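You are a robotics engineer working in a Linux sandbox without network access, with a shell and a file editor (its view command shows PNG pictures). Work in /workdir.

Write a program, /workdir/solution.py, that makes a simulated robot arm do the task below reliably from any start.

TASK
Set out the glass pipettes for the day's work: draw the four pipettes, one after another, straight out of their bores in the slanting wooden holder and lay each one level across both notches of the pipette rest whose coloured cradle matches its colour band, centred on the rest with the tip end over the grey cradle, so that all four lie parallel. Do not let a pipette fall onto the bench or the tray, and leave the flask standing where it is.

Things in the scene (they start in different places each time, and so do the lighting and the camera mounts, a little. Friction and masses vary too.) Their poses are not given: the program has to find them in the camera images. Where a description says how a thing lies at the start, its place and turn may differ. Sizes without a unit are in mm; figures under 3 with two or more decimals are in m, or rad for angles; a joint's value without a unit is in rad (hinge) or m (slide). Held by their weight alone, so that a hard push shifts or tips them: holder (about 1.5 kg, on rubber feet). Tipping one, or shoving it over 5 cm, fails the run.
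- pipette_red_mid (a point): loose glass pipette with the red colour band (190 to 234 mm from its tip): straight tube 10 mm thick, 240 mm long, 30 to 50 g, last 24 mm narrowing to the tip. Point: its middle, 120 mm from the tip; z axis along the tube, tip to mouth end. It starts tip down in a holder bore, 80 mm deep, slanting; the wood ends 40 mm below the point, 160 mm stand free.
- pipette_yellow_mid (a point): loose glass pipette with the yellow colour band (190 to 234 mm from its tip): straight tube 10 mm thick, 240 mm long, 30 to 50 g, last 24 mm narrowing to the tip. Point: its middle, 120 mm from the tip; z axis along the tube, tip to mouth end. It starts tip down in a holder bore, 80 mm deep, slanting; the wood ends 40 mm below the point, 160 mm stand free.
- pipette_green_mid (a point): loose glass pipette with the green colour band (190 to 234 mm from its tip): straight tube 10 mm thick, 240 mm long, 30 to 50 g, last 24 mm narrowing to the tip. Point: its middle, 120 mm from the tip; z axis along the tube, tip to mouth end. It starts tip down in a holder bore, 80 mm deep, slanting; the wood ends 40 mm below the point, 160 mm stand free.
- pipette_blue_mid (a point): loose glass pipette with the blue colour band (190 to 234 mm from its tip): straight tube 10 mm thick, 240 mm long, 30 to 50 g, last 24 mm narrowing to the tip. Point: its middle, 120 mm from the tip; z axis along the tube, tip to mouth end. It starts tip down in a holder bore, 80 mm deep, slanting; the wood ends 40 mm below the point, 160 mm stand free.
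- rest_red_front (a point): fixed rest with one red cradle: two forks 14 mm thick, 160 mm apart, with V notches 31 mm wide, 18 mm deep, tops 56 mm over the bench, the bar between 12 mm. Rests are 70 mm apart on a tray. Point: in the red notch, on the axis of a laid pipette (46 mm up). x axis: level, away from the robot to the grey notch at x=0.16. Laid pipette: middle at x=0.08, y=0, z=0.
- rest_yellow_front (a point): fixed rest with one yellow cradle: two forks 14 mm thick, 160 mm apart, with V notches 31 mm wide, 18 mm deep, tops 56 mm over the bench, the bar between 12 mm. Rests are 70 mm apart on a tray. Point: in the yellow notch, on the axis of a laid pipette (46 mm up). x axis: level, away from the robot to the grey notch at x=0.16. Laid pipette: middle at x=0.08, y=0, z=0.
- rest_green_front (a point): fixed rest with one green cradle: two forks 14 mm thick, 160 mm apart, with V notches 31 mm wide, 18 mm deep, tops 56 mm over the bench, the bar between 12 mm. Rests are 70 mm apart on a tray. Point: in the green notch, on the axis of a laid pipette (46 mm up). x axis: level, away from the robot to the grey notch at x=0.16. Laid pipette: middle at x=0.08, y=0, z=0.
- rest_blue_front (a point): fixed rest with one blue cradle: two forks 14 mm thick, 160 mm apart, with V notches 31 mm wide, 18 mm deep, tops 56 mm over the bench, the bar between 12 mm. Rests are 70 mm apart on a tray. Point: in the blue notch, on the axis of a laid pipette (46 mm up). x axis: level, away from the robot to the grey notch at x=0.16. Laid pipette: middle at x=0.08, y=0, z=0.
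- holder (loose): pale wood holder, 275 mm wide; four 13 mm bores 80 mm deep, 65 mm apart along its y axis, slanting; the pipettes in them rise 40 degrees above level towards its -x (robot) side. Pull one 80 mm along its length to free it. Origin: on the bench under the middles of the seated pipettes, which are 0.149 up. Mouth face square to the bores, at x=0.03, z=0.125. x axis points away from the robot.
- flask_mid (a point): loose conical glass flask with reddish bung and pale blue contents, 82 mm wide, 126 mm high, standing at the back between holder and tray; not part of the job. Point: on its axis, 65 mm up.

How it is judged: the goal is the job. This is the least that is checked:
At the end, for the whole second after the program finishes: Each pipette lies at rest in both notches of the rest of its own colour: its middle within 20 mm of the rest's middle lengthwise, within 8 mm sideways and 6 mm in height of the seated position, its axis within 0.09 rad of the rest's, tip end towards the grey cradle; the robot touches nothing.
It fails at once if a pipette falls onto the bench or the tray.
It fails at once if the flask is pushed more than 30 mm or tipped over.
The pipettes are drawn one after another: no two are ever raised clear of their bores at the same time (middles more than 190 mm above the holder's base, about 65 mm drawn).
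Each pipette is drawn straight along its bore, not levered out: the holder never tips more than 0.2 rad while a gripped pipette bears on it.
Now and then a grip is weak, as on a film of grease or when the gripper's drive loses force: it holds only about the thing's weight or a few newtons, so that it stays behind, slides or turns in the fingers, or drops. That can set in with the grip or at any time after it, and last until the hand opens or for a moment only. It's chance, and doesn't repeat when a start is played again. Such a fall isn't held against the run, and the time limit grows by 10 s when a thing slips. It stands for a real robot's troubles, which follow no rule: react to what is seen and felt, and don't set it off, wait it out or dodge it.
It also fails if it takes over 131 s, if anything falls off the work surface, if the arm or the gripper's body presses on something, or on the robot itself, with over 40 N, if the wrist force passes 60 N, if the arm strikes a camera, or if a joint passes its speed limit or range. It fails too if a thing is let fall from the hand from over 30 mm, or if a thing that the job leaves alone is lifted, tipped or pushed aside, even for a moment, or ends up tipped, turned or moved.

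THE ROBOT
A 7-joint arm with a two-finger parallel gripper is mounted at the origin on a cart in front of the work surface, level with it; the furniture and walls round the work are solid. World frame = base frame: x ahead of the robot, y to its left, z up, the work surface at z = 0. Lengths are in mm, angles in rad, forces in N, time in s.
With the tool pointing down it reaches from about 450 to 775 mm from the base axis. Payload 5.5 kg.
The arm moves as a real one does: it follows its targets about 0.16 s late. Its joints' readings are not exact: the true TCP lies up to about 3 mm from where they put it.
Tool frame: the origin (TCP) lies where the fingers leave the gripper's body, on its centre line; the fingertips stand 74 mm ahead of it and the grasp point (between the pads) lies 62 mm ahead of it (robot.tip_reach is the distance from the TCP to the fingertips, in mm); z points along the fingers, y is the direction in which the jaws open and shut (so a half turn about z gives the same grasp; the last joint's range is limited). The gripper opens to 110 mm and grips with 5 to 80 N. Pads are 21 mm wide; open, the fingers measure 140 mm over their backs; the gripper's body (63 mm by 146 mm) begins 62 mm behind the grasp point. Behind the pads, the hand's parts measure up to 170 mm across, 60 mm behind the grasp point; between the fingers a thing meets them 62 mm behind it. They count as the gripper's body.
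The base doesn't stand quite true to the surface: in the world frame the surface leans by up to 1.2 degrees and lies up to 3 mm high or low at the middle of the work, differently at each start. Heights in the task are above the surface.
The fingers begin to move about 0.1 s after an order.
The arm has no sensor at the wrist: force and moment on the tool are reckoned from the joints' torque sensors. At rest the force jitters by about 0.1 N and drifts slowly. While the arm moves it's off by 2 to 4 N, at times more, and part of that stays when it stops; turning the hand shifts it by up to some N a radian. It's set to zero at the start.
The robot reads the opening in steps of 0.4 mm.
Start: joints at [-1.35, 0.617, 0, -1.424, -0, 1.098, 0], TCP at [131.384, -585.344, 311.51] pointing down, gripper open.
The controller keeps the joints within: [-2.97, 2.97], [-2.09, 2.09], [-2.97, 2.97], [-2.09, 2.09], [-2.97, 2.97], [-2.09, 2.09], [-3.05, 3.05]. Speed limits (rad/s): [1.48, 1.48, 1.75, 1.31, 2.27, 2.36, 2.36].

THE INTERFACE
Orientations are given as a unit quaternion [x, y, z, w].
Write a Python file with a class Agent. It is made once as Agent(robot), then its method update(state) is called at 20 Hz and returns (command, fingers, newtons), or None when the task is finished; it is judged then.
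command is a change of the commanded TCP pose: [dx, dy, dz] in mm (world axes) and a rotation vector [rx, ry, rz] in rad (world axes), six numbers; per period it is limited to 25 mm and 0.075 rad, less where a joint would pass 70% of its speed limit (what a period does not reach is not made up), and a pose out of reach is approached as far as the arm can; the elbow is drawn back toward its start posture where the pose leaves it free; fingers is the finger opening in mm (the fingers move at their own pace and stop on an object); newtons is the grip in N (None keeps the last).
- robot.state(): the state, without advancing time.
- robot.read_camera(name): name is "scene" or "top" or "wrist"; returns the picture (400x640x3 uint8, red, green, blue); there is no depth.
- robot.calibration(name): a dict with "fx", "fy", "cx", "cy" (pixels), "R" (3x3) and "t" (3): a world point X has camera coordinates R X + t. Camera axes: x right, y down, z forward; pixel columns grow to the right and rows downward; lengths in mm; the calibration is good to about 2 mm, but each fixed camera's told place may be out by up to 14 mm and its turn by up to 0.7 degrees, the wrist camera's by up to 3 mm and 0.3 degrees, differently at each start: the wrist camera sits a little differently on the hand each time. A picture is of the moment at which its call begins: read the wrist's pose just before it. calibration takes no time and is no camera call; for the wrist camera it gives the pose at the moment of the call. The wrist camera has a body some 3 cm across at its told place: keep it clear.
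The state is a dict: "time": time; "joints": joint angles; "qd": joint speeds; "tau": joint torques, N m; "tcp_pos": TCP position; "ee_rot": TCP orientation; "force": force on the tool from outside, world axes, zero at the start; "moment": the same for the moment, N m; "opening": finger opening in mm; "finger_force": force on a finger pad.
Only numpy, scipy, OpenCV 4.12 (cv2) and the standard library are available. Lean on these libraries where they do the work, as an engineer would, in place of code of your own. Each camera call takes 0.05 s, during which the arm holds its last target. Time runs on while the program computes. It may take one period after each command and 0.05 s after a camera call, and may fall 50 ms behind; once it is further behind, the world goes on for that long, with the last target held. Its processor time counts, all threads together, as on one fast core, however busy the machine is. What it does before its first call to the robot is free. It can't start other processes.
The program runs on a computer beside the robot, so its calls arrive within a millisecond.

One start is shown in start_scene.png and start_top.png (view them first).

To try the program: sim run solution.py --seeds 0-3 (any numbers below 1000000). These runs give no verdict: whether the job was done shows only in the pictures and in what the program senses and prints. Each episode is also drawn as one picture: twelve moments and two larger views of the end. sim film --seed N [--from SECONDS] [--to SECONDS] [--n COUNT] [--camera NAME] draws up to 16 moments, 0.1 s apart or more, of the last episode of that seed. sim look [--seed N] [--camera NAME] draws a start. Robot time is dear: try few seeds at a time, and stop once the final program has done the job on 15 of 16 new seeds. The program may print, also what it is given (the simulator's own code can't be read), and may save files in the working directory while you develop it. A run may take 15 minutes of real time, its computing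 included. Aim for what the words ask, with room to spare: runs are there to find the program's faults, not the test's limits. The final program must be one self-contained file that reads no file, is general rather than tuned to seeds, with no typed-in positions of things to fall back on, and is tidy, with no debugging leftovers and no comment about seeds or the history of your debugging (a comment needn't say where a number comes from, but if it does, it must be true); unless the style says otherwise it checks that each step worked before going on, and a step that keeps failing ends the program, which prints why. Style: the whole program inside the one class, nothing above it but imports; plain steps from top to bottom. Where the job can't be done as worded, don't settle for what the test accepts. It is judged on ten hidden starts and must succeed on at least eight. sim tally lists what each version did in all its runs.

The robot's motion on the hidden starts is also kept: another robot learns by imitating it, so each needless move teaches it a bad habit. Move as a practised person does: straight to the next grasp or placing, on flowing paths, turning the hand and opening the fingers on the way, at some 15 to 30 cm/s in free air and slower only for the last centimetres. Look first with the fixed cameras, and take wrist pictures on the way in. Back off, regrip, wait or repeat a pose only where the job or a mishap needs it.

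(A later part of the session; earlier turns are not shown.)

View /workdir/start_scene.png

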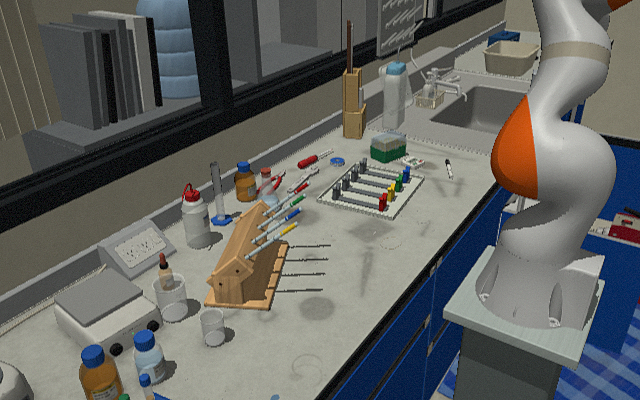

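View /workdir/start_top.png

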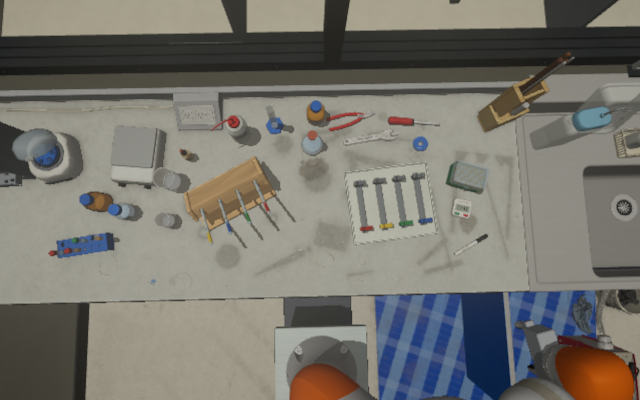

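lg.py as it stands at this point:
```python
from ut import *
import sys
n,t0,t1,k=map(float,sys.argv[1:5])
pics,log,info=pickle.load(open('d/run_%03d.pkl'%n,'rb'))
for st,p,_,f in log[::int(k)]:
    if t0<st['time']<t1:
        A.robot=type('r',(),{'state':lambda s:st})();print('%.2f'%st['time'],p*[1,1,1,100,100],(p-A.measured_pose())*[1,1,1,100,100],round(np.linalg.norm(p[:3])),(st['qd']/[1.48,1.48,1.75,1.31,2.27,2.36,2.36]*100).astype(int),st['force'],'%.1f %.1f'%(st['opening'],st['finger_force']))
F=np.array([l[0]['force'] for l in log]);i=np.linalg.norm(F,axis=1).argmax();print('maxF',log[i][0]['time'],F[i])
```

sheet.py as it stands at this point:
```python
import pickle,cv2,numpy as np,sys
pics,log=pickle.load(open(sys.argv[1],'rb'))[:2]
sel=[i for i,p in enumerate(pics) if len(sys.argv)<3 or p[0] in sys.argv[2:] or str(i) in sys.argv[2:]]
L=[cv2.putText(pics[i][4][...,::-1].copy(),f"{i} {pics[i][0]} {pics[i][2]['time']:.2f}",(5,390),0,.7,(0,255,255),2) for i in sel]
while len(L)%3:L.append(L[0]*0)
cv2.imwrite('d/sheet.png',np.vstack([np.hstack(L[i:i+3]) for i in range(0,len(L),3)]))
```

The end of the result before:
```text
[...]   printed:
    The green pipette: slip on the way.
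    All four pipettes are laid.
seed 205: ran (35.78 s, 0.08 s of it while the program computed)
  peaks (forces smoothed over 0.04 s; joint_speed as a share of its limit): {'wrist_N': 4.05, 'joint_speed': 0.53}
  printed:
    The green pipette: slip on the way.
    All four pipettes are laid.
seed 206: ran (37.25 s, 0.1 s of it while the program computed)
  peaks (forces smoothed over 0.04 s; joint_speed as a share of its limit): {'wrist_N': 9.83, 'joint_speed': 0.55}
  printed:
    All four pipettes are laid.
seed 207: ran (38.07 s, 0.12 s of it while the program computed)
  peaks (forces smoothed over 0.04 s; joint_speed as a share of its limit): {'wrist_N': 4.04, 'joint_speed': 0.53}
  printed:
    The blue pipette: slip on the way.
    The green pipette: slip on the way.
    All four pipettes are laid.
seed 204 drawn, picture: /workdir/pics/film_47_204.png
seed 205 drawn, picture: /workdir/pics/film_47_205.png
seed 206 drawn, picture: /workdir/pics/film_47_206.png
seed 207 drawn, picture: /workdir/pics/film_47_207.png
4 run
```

```bash
cd /workdir && cat > ends.py <<'E'
import cv2,sys,glob,numpy as np,os
L=[]
for s in sys.argv[1:]:
    f=max(glob.glob(f'pics/film_*_{s}.png'),key=os.path.getmtime)
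    L.append(cv2.putText(cv2.imread(f)[675:].copy(),s,(10,440),0,1,(0,255,255),2))
cv2.imwrite('d/sheet.png',np.vstack(L))
E
python3 ends.py 204 205 206 207
```

View /workdir/d/sheet.png

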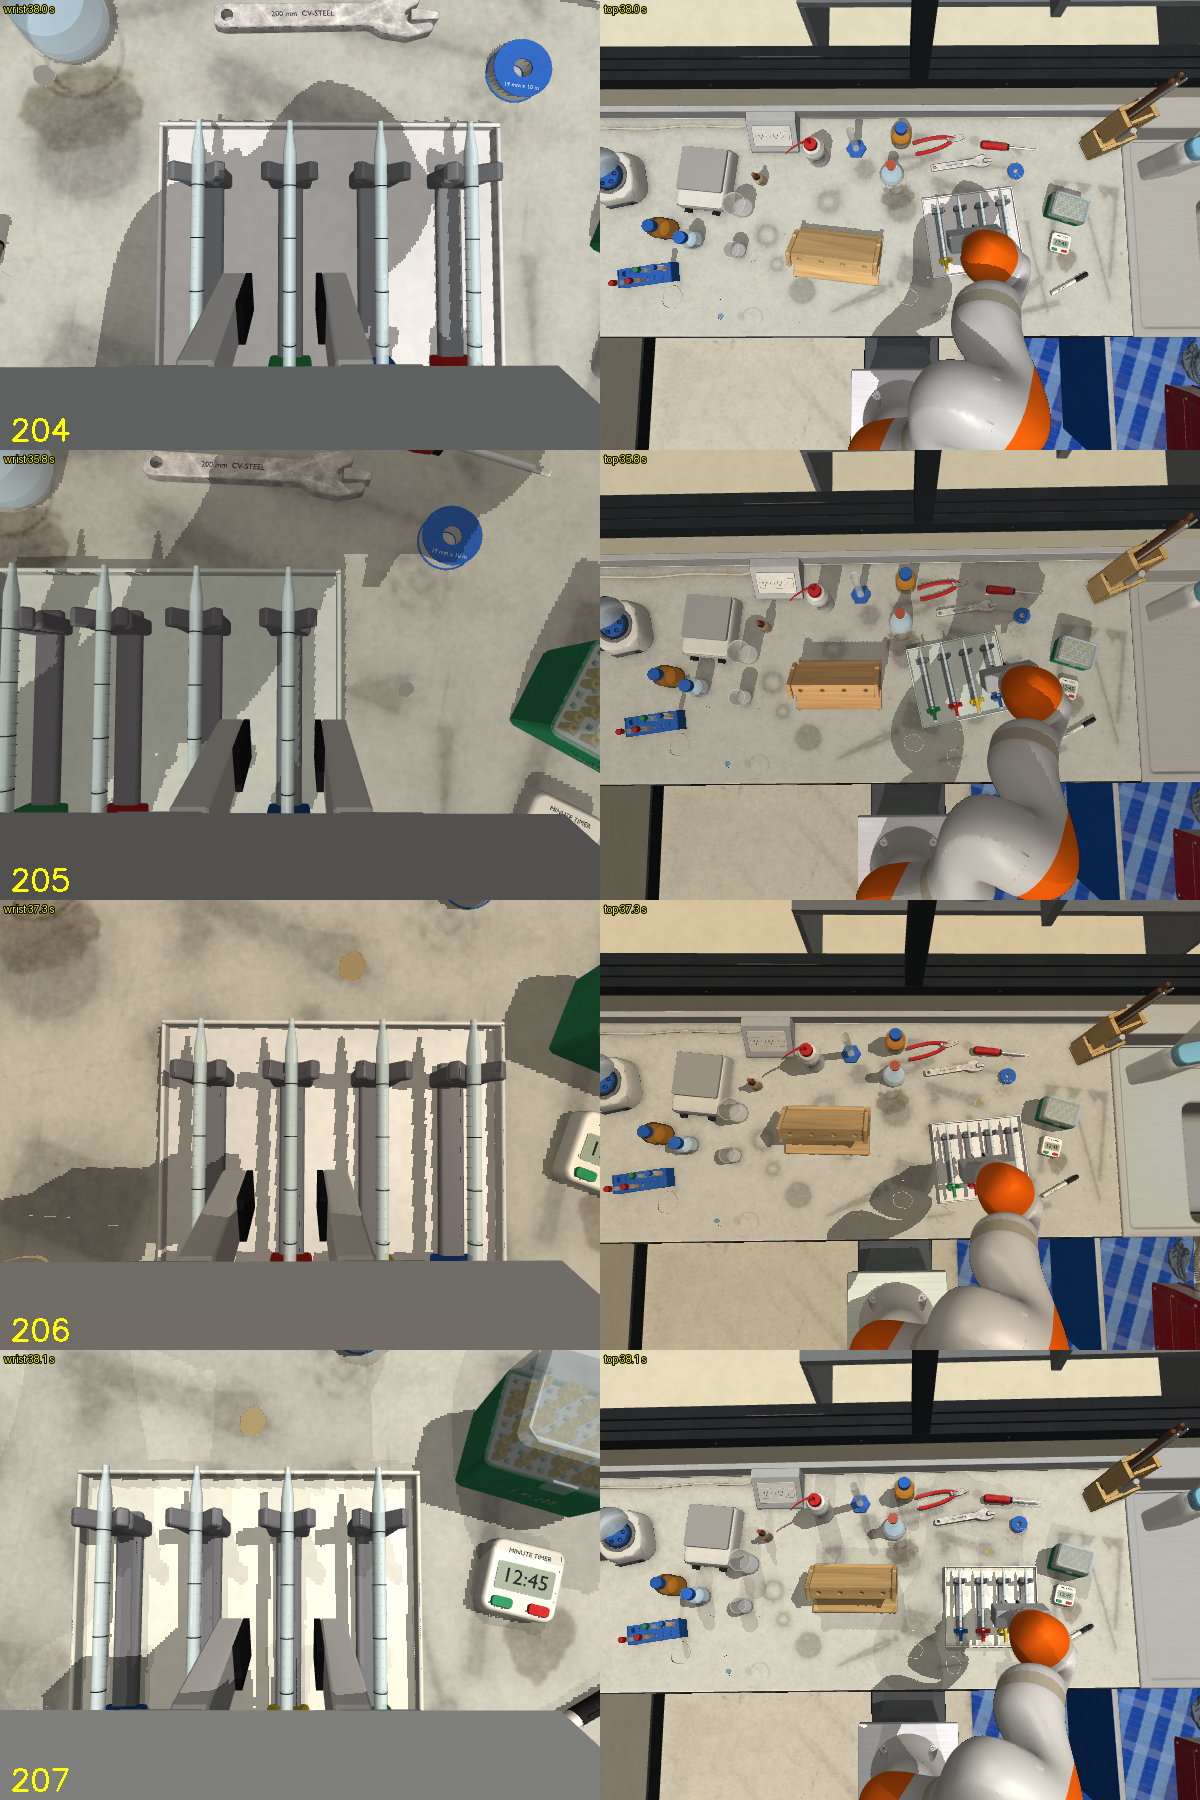

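```bash
cd /workdir && python3 lg.py 25 5.1 9.4 1 | awk '{print $1,$2,$3,$4,$5,$(NF-4),$(NF-3),$(NF-2),$(NF-1),$NF}'
```

```bash
cd /workdir && sim run solution.py --seeds 208-211; python3 ends.py 208 209 210 211
```

View /workdir/d/sheet.png

```text
5.12 [517.2 196.9 147.5 -6.1 1.2 -1.3 -1.7] 32.0 0.0
5.17 [517.2 196.9 147.5 -6.1 -1.6 -1. ] 32.0 0.0
5.22 [517.2 196.9 147.5 -6.1 [-0.1 -1.1 -0.6] 32.0 0.0
5.27 [517.2 196.9 147.5 -6.1 [-0.3 -1. -0.7] 32.0 0.0
5.32 [517.2 196.9 147.5 -6.1 [-0.1 -1.3 -0.5] 22.8 0.0
5.37 [515.4 197. 149. -6.1 -0.5 -0. ] 9.7 21.2
5.47 [512.6 197.2 151.3 -6.1 -0.9 -0. ] 9.3 20.0
5.52 [508.7 197.5 154.6 -6.1 2.1 -0.9 -1.6] 9.3 20.0
5.57 [503.9 197.8 158.6 -6.1 2.5 -1.3 -2.3] 9.7 15.0
5.62 [503.9 197.8 158.6 -6.1 -0.3 -4. ] 10.0 2.6
5.72 [503.9 197.8 158.6 -6.1 0.9 -2.5 0.2] 10.0 1.2
5.77 [503.9 197.8 158.6 -6.1 0.5 -2.9 -0.7] 10.0 1.2
5.82 [503.9 197.8 158.6 -6.1 -3.2 -1. ] 10.0 1.2
5.87 [504.8 197.7 157.9 -6.1 -2.5 -2. ] 10.0 1.2
5.97 [505. 197.7 157.7 -6.1 -2.4 -2. ] 10.0 1.2
6.02 [505. 197.7 157.7 -6.1 0.8 -2.3 -1.7] 10.0 1.2
6.12 [505. 197.7 157.7 -6.1 1.4 -2.2 -1.4] 10.0 1.2
6.17 [505. 197.7 157.7 -6.1 1.3 -2.7 -1.2] 10.0 1.2
6.22 [505. 197.7 157.7 -6.1 1.4 -2.8 -1.3] 18.9 0.0
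6.27 [506.5 197.6 156.4 -6.2 1.1 -2.3 -1.3] 27.4 0.0
6.32 [508.5 197.4 154.8 -6.2 0.8 -2.3 -1.1] 30.5 0.0
6.37 [510.1 197.2 153.5 -6.3 0.7 -2.1 -0.6] 31.3 0.0
6.42 [511.5 197.1 152.3 -6.3 1.3 -1.8 -0.3] 31.7 0.0
6.47 [513.1 197. 150.4 -6.4 0.6 -2.1 -1.2] 32.0 0.0
6.57 [513.9 196.9 149.4 -6.4 0.2 -1.9 -0.8] 32.0 0.0
6.62 [513.9 197. 149.1 -6.4 [-0.4 -1.4 0.8] 32.0 0.0
6.67 [513.9 197. 148.9 -6.4 [-0.2 -1.7 0.2] 32.0 0.0
6.72 [513.9 197. 148.8 -6.4 -1.5 -0. ] 32.0 0.0
6.77 [513.9 197. 148.7 -6.4 0.3 -1. -0.4] 32.0 0.0
6.82 [513.9 197. 148.7 -6.4 0.1 -1.2 -0.7] 32.0 0.0
6.87 [513.9 197. 148.7 -6.4 [-0.2 -1.3 -0.8] 32.0 0.0
6.92 [513.9 197. 148.7 -6.4 [-0.3 -1. -0.9] 32.0 0.0
6.97 [513.9 197. 148.7 -6.4 [-0.6 -1.2 -0.6] 22.8 0.0
7.02 [512.1 197.1 150.1 -6.4 -1.5 -1. ] 9.7 21.2
7.12 [509.3 197.3 152.5 -6.4 [-0.1 -0.6 -0.8] 9.3 20.0
7.17 [505.4 197.5 155.8 -6.4 1.2 -0.7 -1.8] 9.3 20.0
7.22 [500.6 197.8 159.8 -6.4 2. -0.8 -2.3] 9.7 15.0
7.27 [500.6 197.8 159.8 -6.4 2.3 -0.7 -3.8] 9.7 6.0
7.37 [500.6 197.8 159.8 -6.4 0.8 0.1 -2.4] 9.7 5.3
7.42 [500.6 197.8 159.8 -6.4 0.6 -0. -2.1] 9.7 5.3
7.47 [500.6 197.8 159.8 -6.4 0.7 -1.3 -2.8] 9.7 5.3
7.52 [502.2 197.7 158.5 -6.4 0.7 -1.4 -1.9] 9.7 5.3
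7.62 [504.1 197.6 156.8 -6.4 0.4 -1.4 -2.6] 9.7 5.3
7.67 [505.8 197.5 155.4 -6.4 [-0.1 -1.2 -2.1] 9.7 5.3
7.72 [507.2 197.4 154.3 -6.4 [-0.2 -0.9 -2.2] 9.7 5.3
7.77 [508.4 197.3 153.2 -6.4 [-0.2 -1. -1.2] 9.7 5.3
7.82 [509.4 197.3 152.4 -6.4 [-0.1 -1.2 -1.9] 9.7 5.3
7.87 [510.4 197.2 151.6 -6.4 -0.9 -1. ] 9.7 5.3
7.92 [511.3 197.1 150.8 -6.4 0.3 -0.6 -0.9] 9.7 5.3
7.97 [512.2 197.1 150.1 -6.4 [-0.2 -0.9 -1.3] 9.7 5.3
8.02 [513.1 197. 149.3 -6.4 0.6 -1.5 -1.2] 9.7 5.3
8.07 [513.5 197. 149. -6.4 1.2 -1.6 -1.5] 9.7 5.3
8.12 [513.5 197. 149. -6.4 1.3 -2.5 -0.6] 9.7 5.3
8.17 [513.5 197. 149. -6.4 1.5 -2.4 -0.8] 9.7 5.3
8.22 [513.5 197. 149. -6.4 0.6 -1.6 -1.2] 9.7 5.3
8.32 [513.5 197. 149. -6.4 0.1 -1.4 -0.1] 9.7 5.3
8.37 [513.5 197. 149. -6.4 [-0.2 -1.4 -0.2] 9.7 5.3
8.42 [513.5 197. 149. -6.4 0.2 -1.6 -0.5] 18.9 0.0
8.47 [514. 196.9 150.2 -6.4 0.3 -1.7 -0.5] 27.4 0.0
8.52 [514. 196.9 150.3 -6.4 0.3 -1.6 -0.4] 30.5 0.0
8.57 [514. 196.9 150.3 -6.4 [-0.4 -1.9 -0.8] 31.3 0.0
8.62 [514. 196.9 150.3 -6.4 0.4 -2.2 -0.6] 31.7 0.0
8.67 [514. 196.9 150.3 -6.4 0.5 -2.5 -0.4] 32.0 0.0
8.72 [514. 196.9 150.3 -6.4 0.5 -2.7 -1.1] 22.8 0.0
8.77 [512.3 197. 151.8 -6.4 0.4 -3.2 -1.8] 9.7 21.2
8.87 [509.4 197.2 154.1 -6.4 0.5 -2.1 -2.1] 9.3 20.0
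8.92 [505.5 197.4 157.4 -6.4 0.8 -2.3 -2.8] 9.3 20.0
8.97 [500.7 197.8 161.4 -6.4 1.7 -2.2 -2.9] 9.3 20.0
9.02 [494.1 198.2 167. -6.4 1.8 -2.5 -4.2] 9.3 20.0
9.12 [487.4 198.6 172.6 -6.4 1.3 -0.8 -1.7] 9.3 20.0
9.17 [480.8 199. 178.1 -6.4 2.7 -1.2 -4.6] 9.3 20.0
9.22 [475.8 199.3 182.2 -6.4 2.5 -0.9 -3.4] 9.3 20.0
9.27 [470.8 199.7 186.4 -6.4 2.2 -1.4 -4.6] 9.3 20.0
9.32 [464.2 200.1 192. -6.4 2.3 -0.5 -2.3] 9.3 20.0
maxF 28.0167 [-2.1 4.8 19.2] maxF 28.0167 [-2.1 4.8 19.2]
```

```text
seed 208: ran (40.07 s, 0.07 s of it while the program computed)
  peaks (forces smoothed over 0.04 s; joint_speed as a share of its limit): {'wrist_N': 4.13, 'joint_speed': 0.5}
  printed:
    The blue pipette: slip on the way.
    The green pipette: slip on the way.
    All four pipettes are laid.
seed 209: ran (35.38 s, 0.08 s of it while the program computed)
  peaks (forces smoothed over 0.04 s; joint_speed as a share of its limit): {'wrist_N': 4.12, 'joint_speed': 0.52}
  printed:
    All four pipettes are laid.
seed 210: ran (34.35 s, 0.1 s of it while the program computed)
  peaks (forces smoothed over 0.04 s; joint_speed as a share of its limit): {'wrist_N': 7.6, 'joint_speed': 0.54}
  printed:
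    All four pipettes are laid.
seed 211: ran (35.28 s, 0.08 s of it while the program computed)
  peaks (forces smoothed over 0.04 s; joint_speed as a share of its limit): {'wrist_N': 4.05, 'joint_speed': 0.55}
  printed:
    All four pipettes are laid.
seed 208 drawn, picture: /workdir/pics/film_51_208.png
seed 209 drawn, picture: /workdir/pics/film_51_209.png
seed 210 drawn, picture: /workdir/pics/film_51_210.png
seed 211 drawn, picture: /workdir/pics/film_51_211.png
4 run
```

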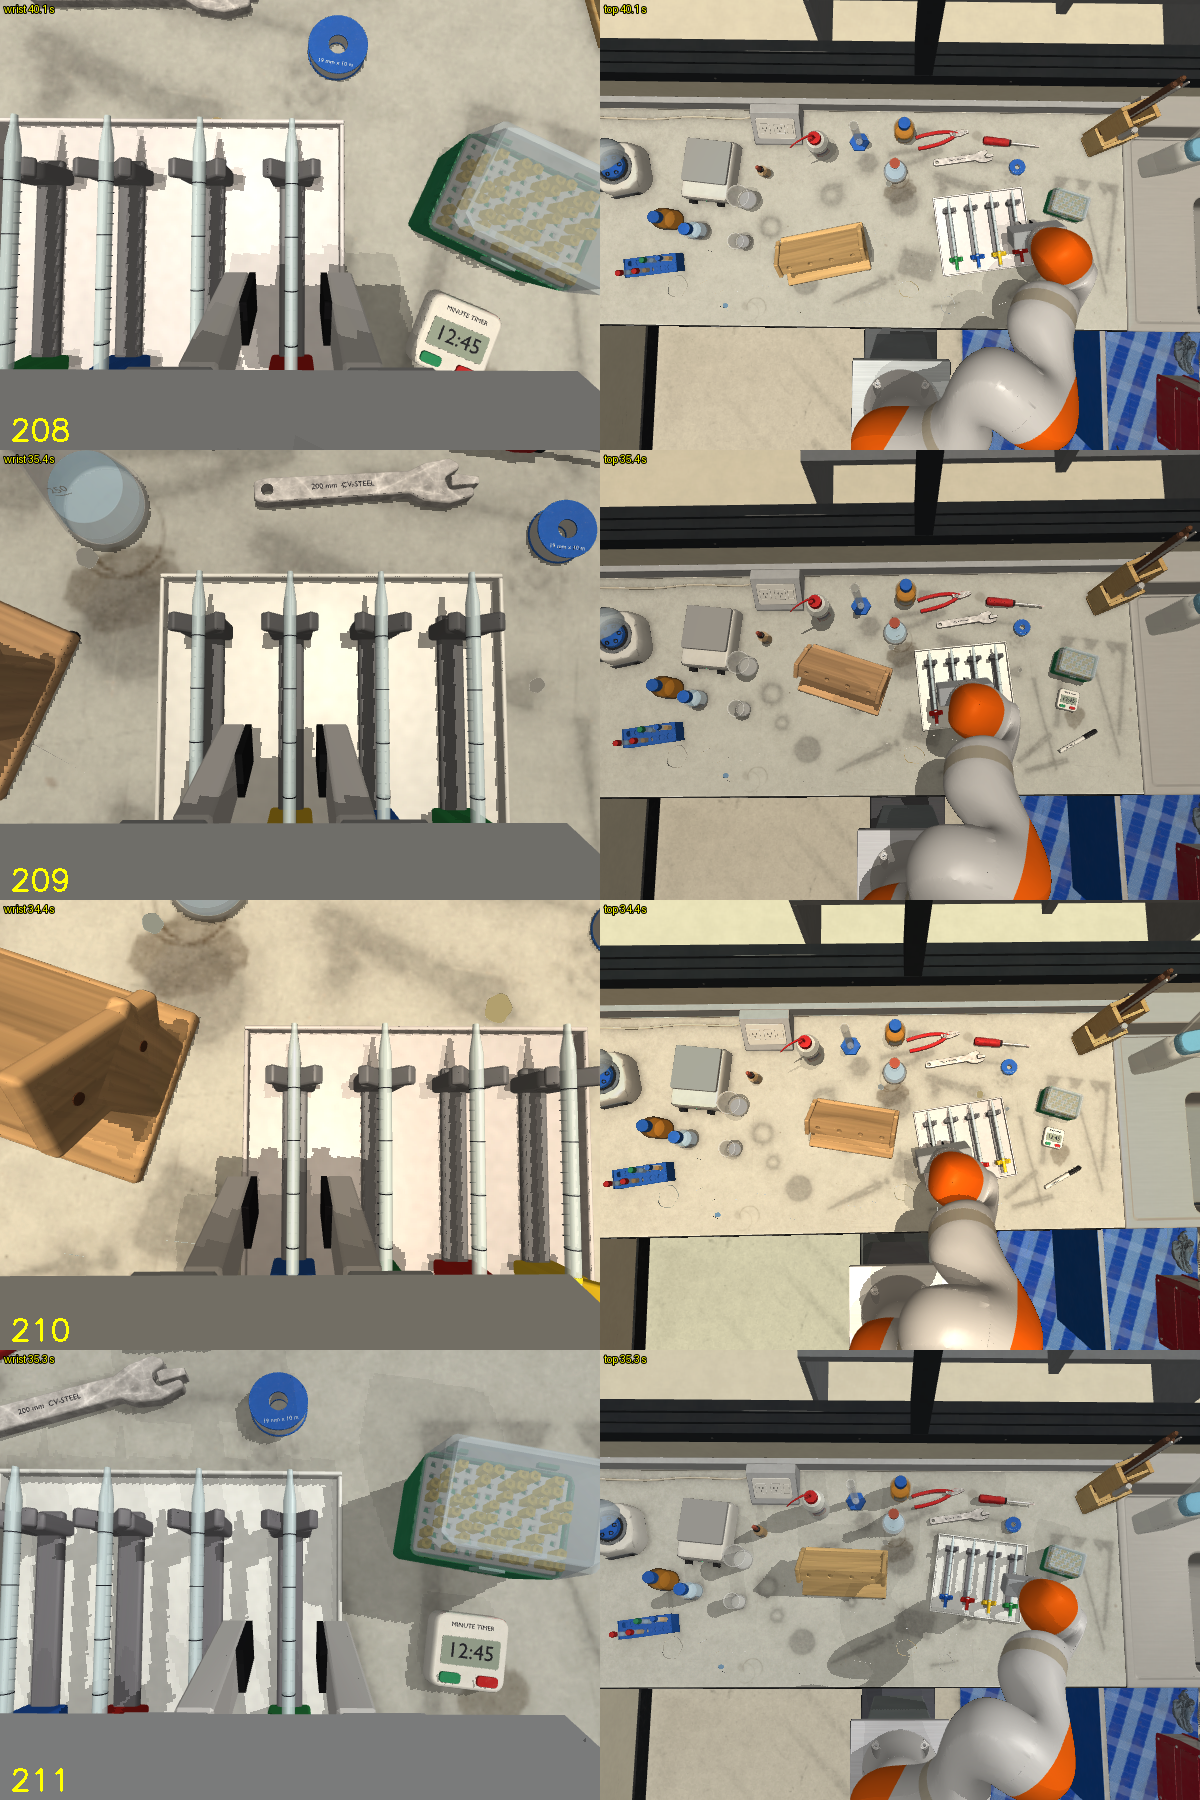

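```bash
cd /workdir && sim run solution.py --seeds 212-215; python3 ends.py 212 213 214 215
```

View /workdir/d/sheet.png

```text
seed 212: ran (33.52 s, 0.07 s of it while the program computed)
  peaks (forces smoothed over 0.04 s; joint_speed as a share of its limit): {'wrist_N': 7.49, 'joint_speed': 0.5}
  printed:
    All four pipettes are laid.
seed 213: ran (36.58 s, 0.07 s of it while the program computed)
  peaks (forces smoothed over 0.04 s; joint_speed as a share of its limit): {'wrist_N': 3.86, 'joint_speed': 0.58}
  printed:
    All four pipettes are laid.
seed 214: ran (36.43 s, 0.07 s of it while the program computed)
  peaks (forces smoothed over 0.04 s; joint_speed as a share of its limit): {'wrist_N': 4.14, 'joint_speed': 0.48}
  printed:
    The red pipette: slip on the way.
    All four pipettes are laid.
seed 215: ran (36.09 s, 0.09 s of it while the program computed)
  peaks (forces smoothed over 0.04 s; joint_speed as a share of its limit): {'wrist_N': 4.09, 'joint_speed': 0.52}
  printed:
    All four pipettes are laid.
seed 212 drawn, picture: /workdir/pics/film_55_212.png
seed 213 drawn, picture: /workdir/pics/film_55_213.png
seed 214 drawn, picture: /workdir/pics/film_55_214.png
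seed 215 drawn, picture: /workdir/pics/film_55_215.png
4 run
```

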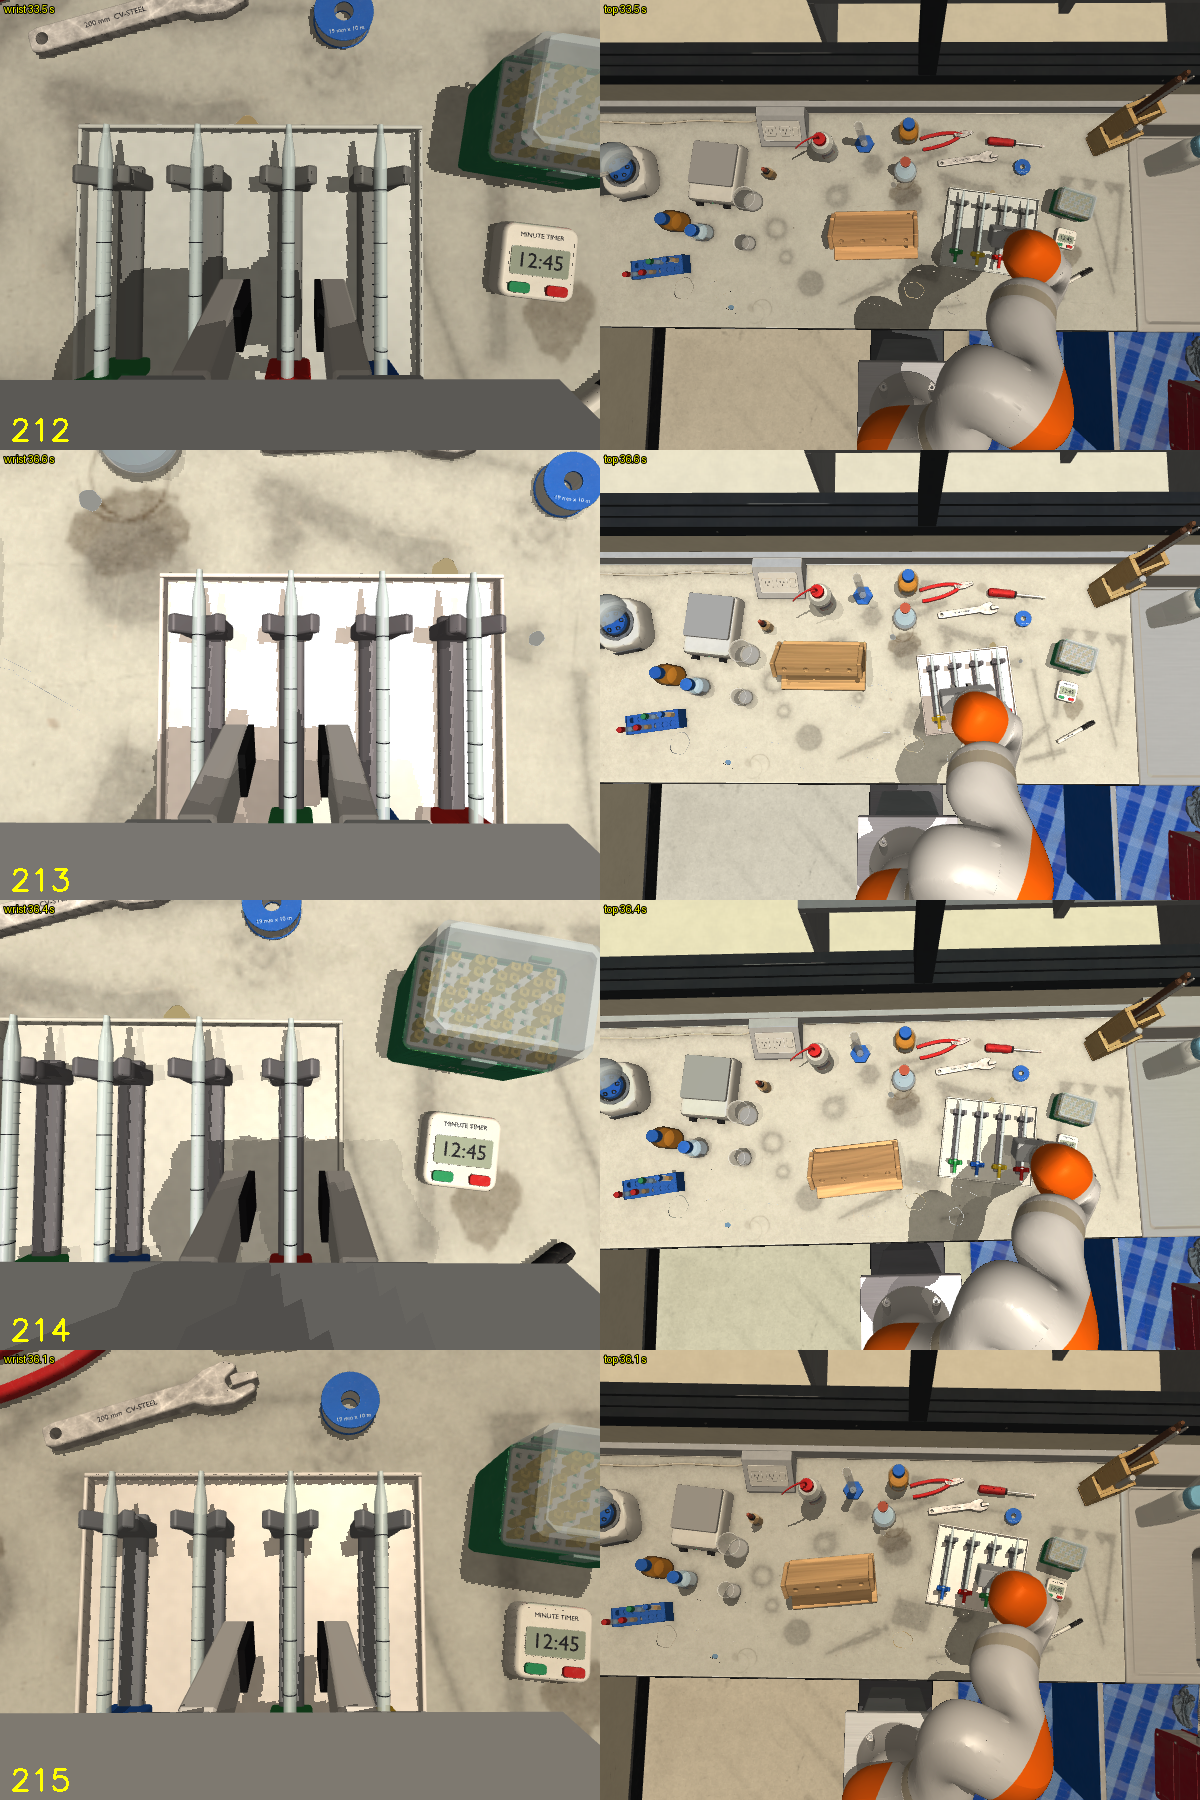

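```bash
cd /workdir && sim run solution.py --seeds 216-219; python3 ends.py 216 217 218 219; sim tally | tail -5; awk 'length>120' solution.py; grep -n -i "seed\|debug\|open(" solution.py
```

View /workdir/d/sheet.png

```text
seed 216: ran (36.83 s, 0.08 s of it while the program computed)
  peaks (forces smoothed over 0.04 s; joint_speed as a share of its limit): {'wrist_N': 4.19, 'joint_speed': 0.52}
  printed:
    The blue pipette: slip on the way.
    The green pipette: slip on the way.
    All four pipettes are laid.
seed 217: ran (34.13 s, 0.07 s of it while the program computed)
  peaks (forces smoothed over 0.04 s; joint_speed as a share of its limit): {'wrist_N': 4.12, 'joint_speed': 0.54}
  printed:
    The yellow pipette: slip on the way.
    All four pipettes are laid.
seed 218: ran (36.38 s, 0.08 s of it while the program computed)
  peaks (forces smoothed over 0.04 s; joint_speed as a share of its limit): {'wrist_N': 3.73, 'joint_speed': 0.56}
  printed:
    All four pipettes are laid.
seed 219: ran (34.63 s, 0.07 s of it while the program computed)
  peaks (forces smoothed over 0.04 s; joint_speed as a share of its limit): {'wrist_N': 3.95, 'joint_speed': 0.49}
  printed:
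    The red pipette: slip on the way.
    All four pipettes are laid.
seed 216 drawn, picture: /workdir/pics/film_59_216.png
seed 217 drawn, picture: /workdir/pics/film_59_217.png
seed 218 drawn, picture: /workdir/pics/film_59_218.png
seed 219 drawn, picture: /workdir/pics/film_59_219.png
4 run
version 12, dev.py: 2 runs, on seeds 15-16; peak wrist force 39 N, highest fall 1204 mm, largest shift of a thing to be left alone 0 mm
version 13, dev.py: 1 runs, on seeds 14; peak wrist force 4 N, highest fall 251 mm, largest shift of a thing to be left alone 0 mm
version 14, solution.py: 4 runs, on seeds 200-203; peak wrist force 19 N, highest fall 2 mm, largest shift of a thing to be left alone 0 mm
version 15, dev.py: 2 runs, on seeds 200,203; peak wrist force 19 N, highest fall 2 mm, largest shift of a thing to be left alone 0 mm
version 16, solution.py as it stands: 16 runs, on seeds 204-219; peak wrist force 10 N, highest fall 3 mm, largest shift of a thing to be left alone 0 mm
```

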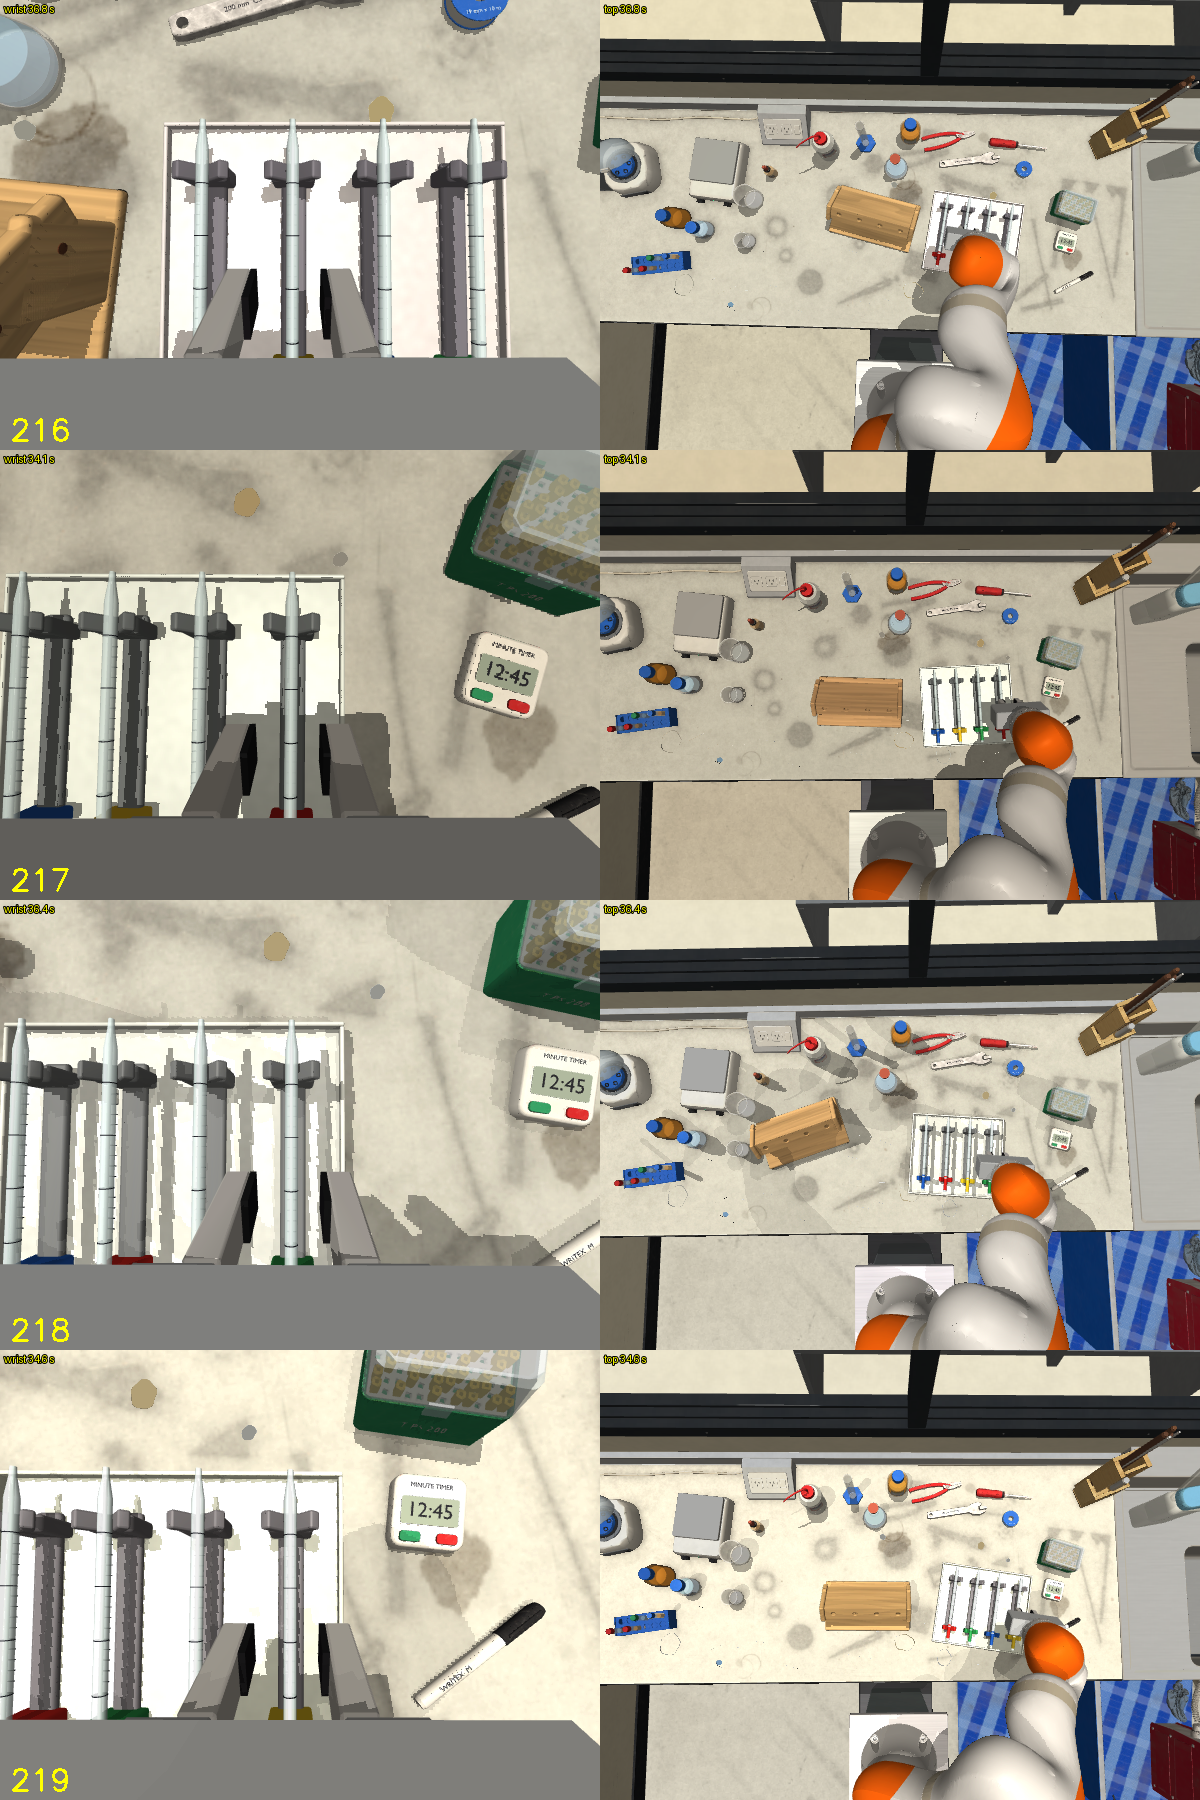

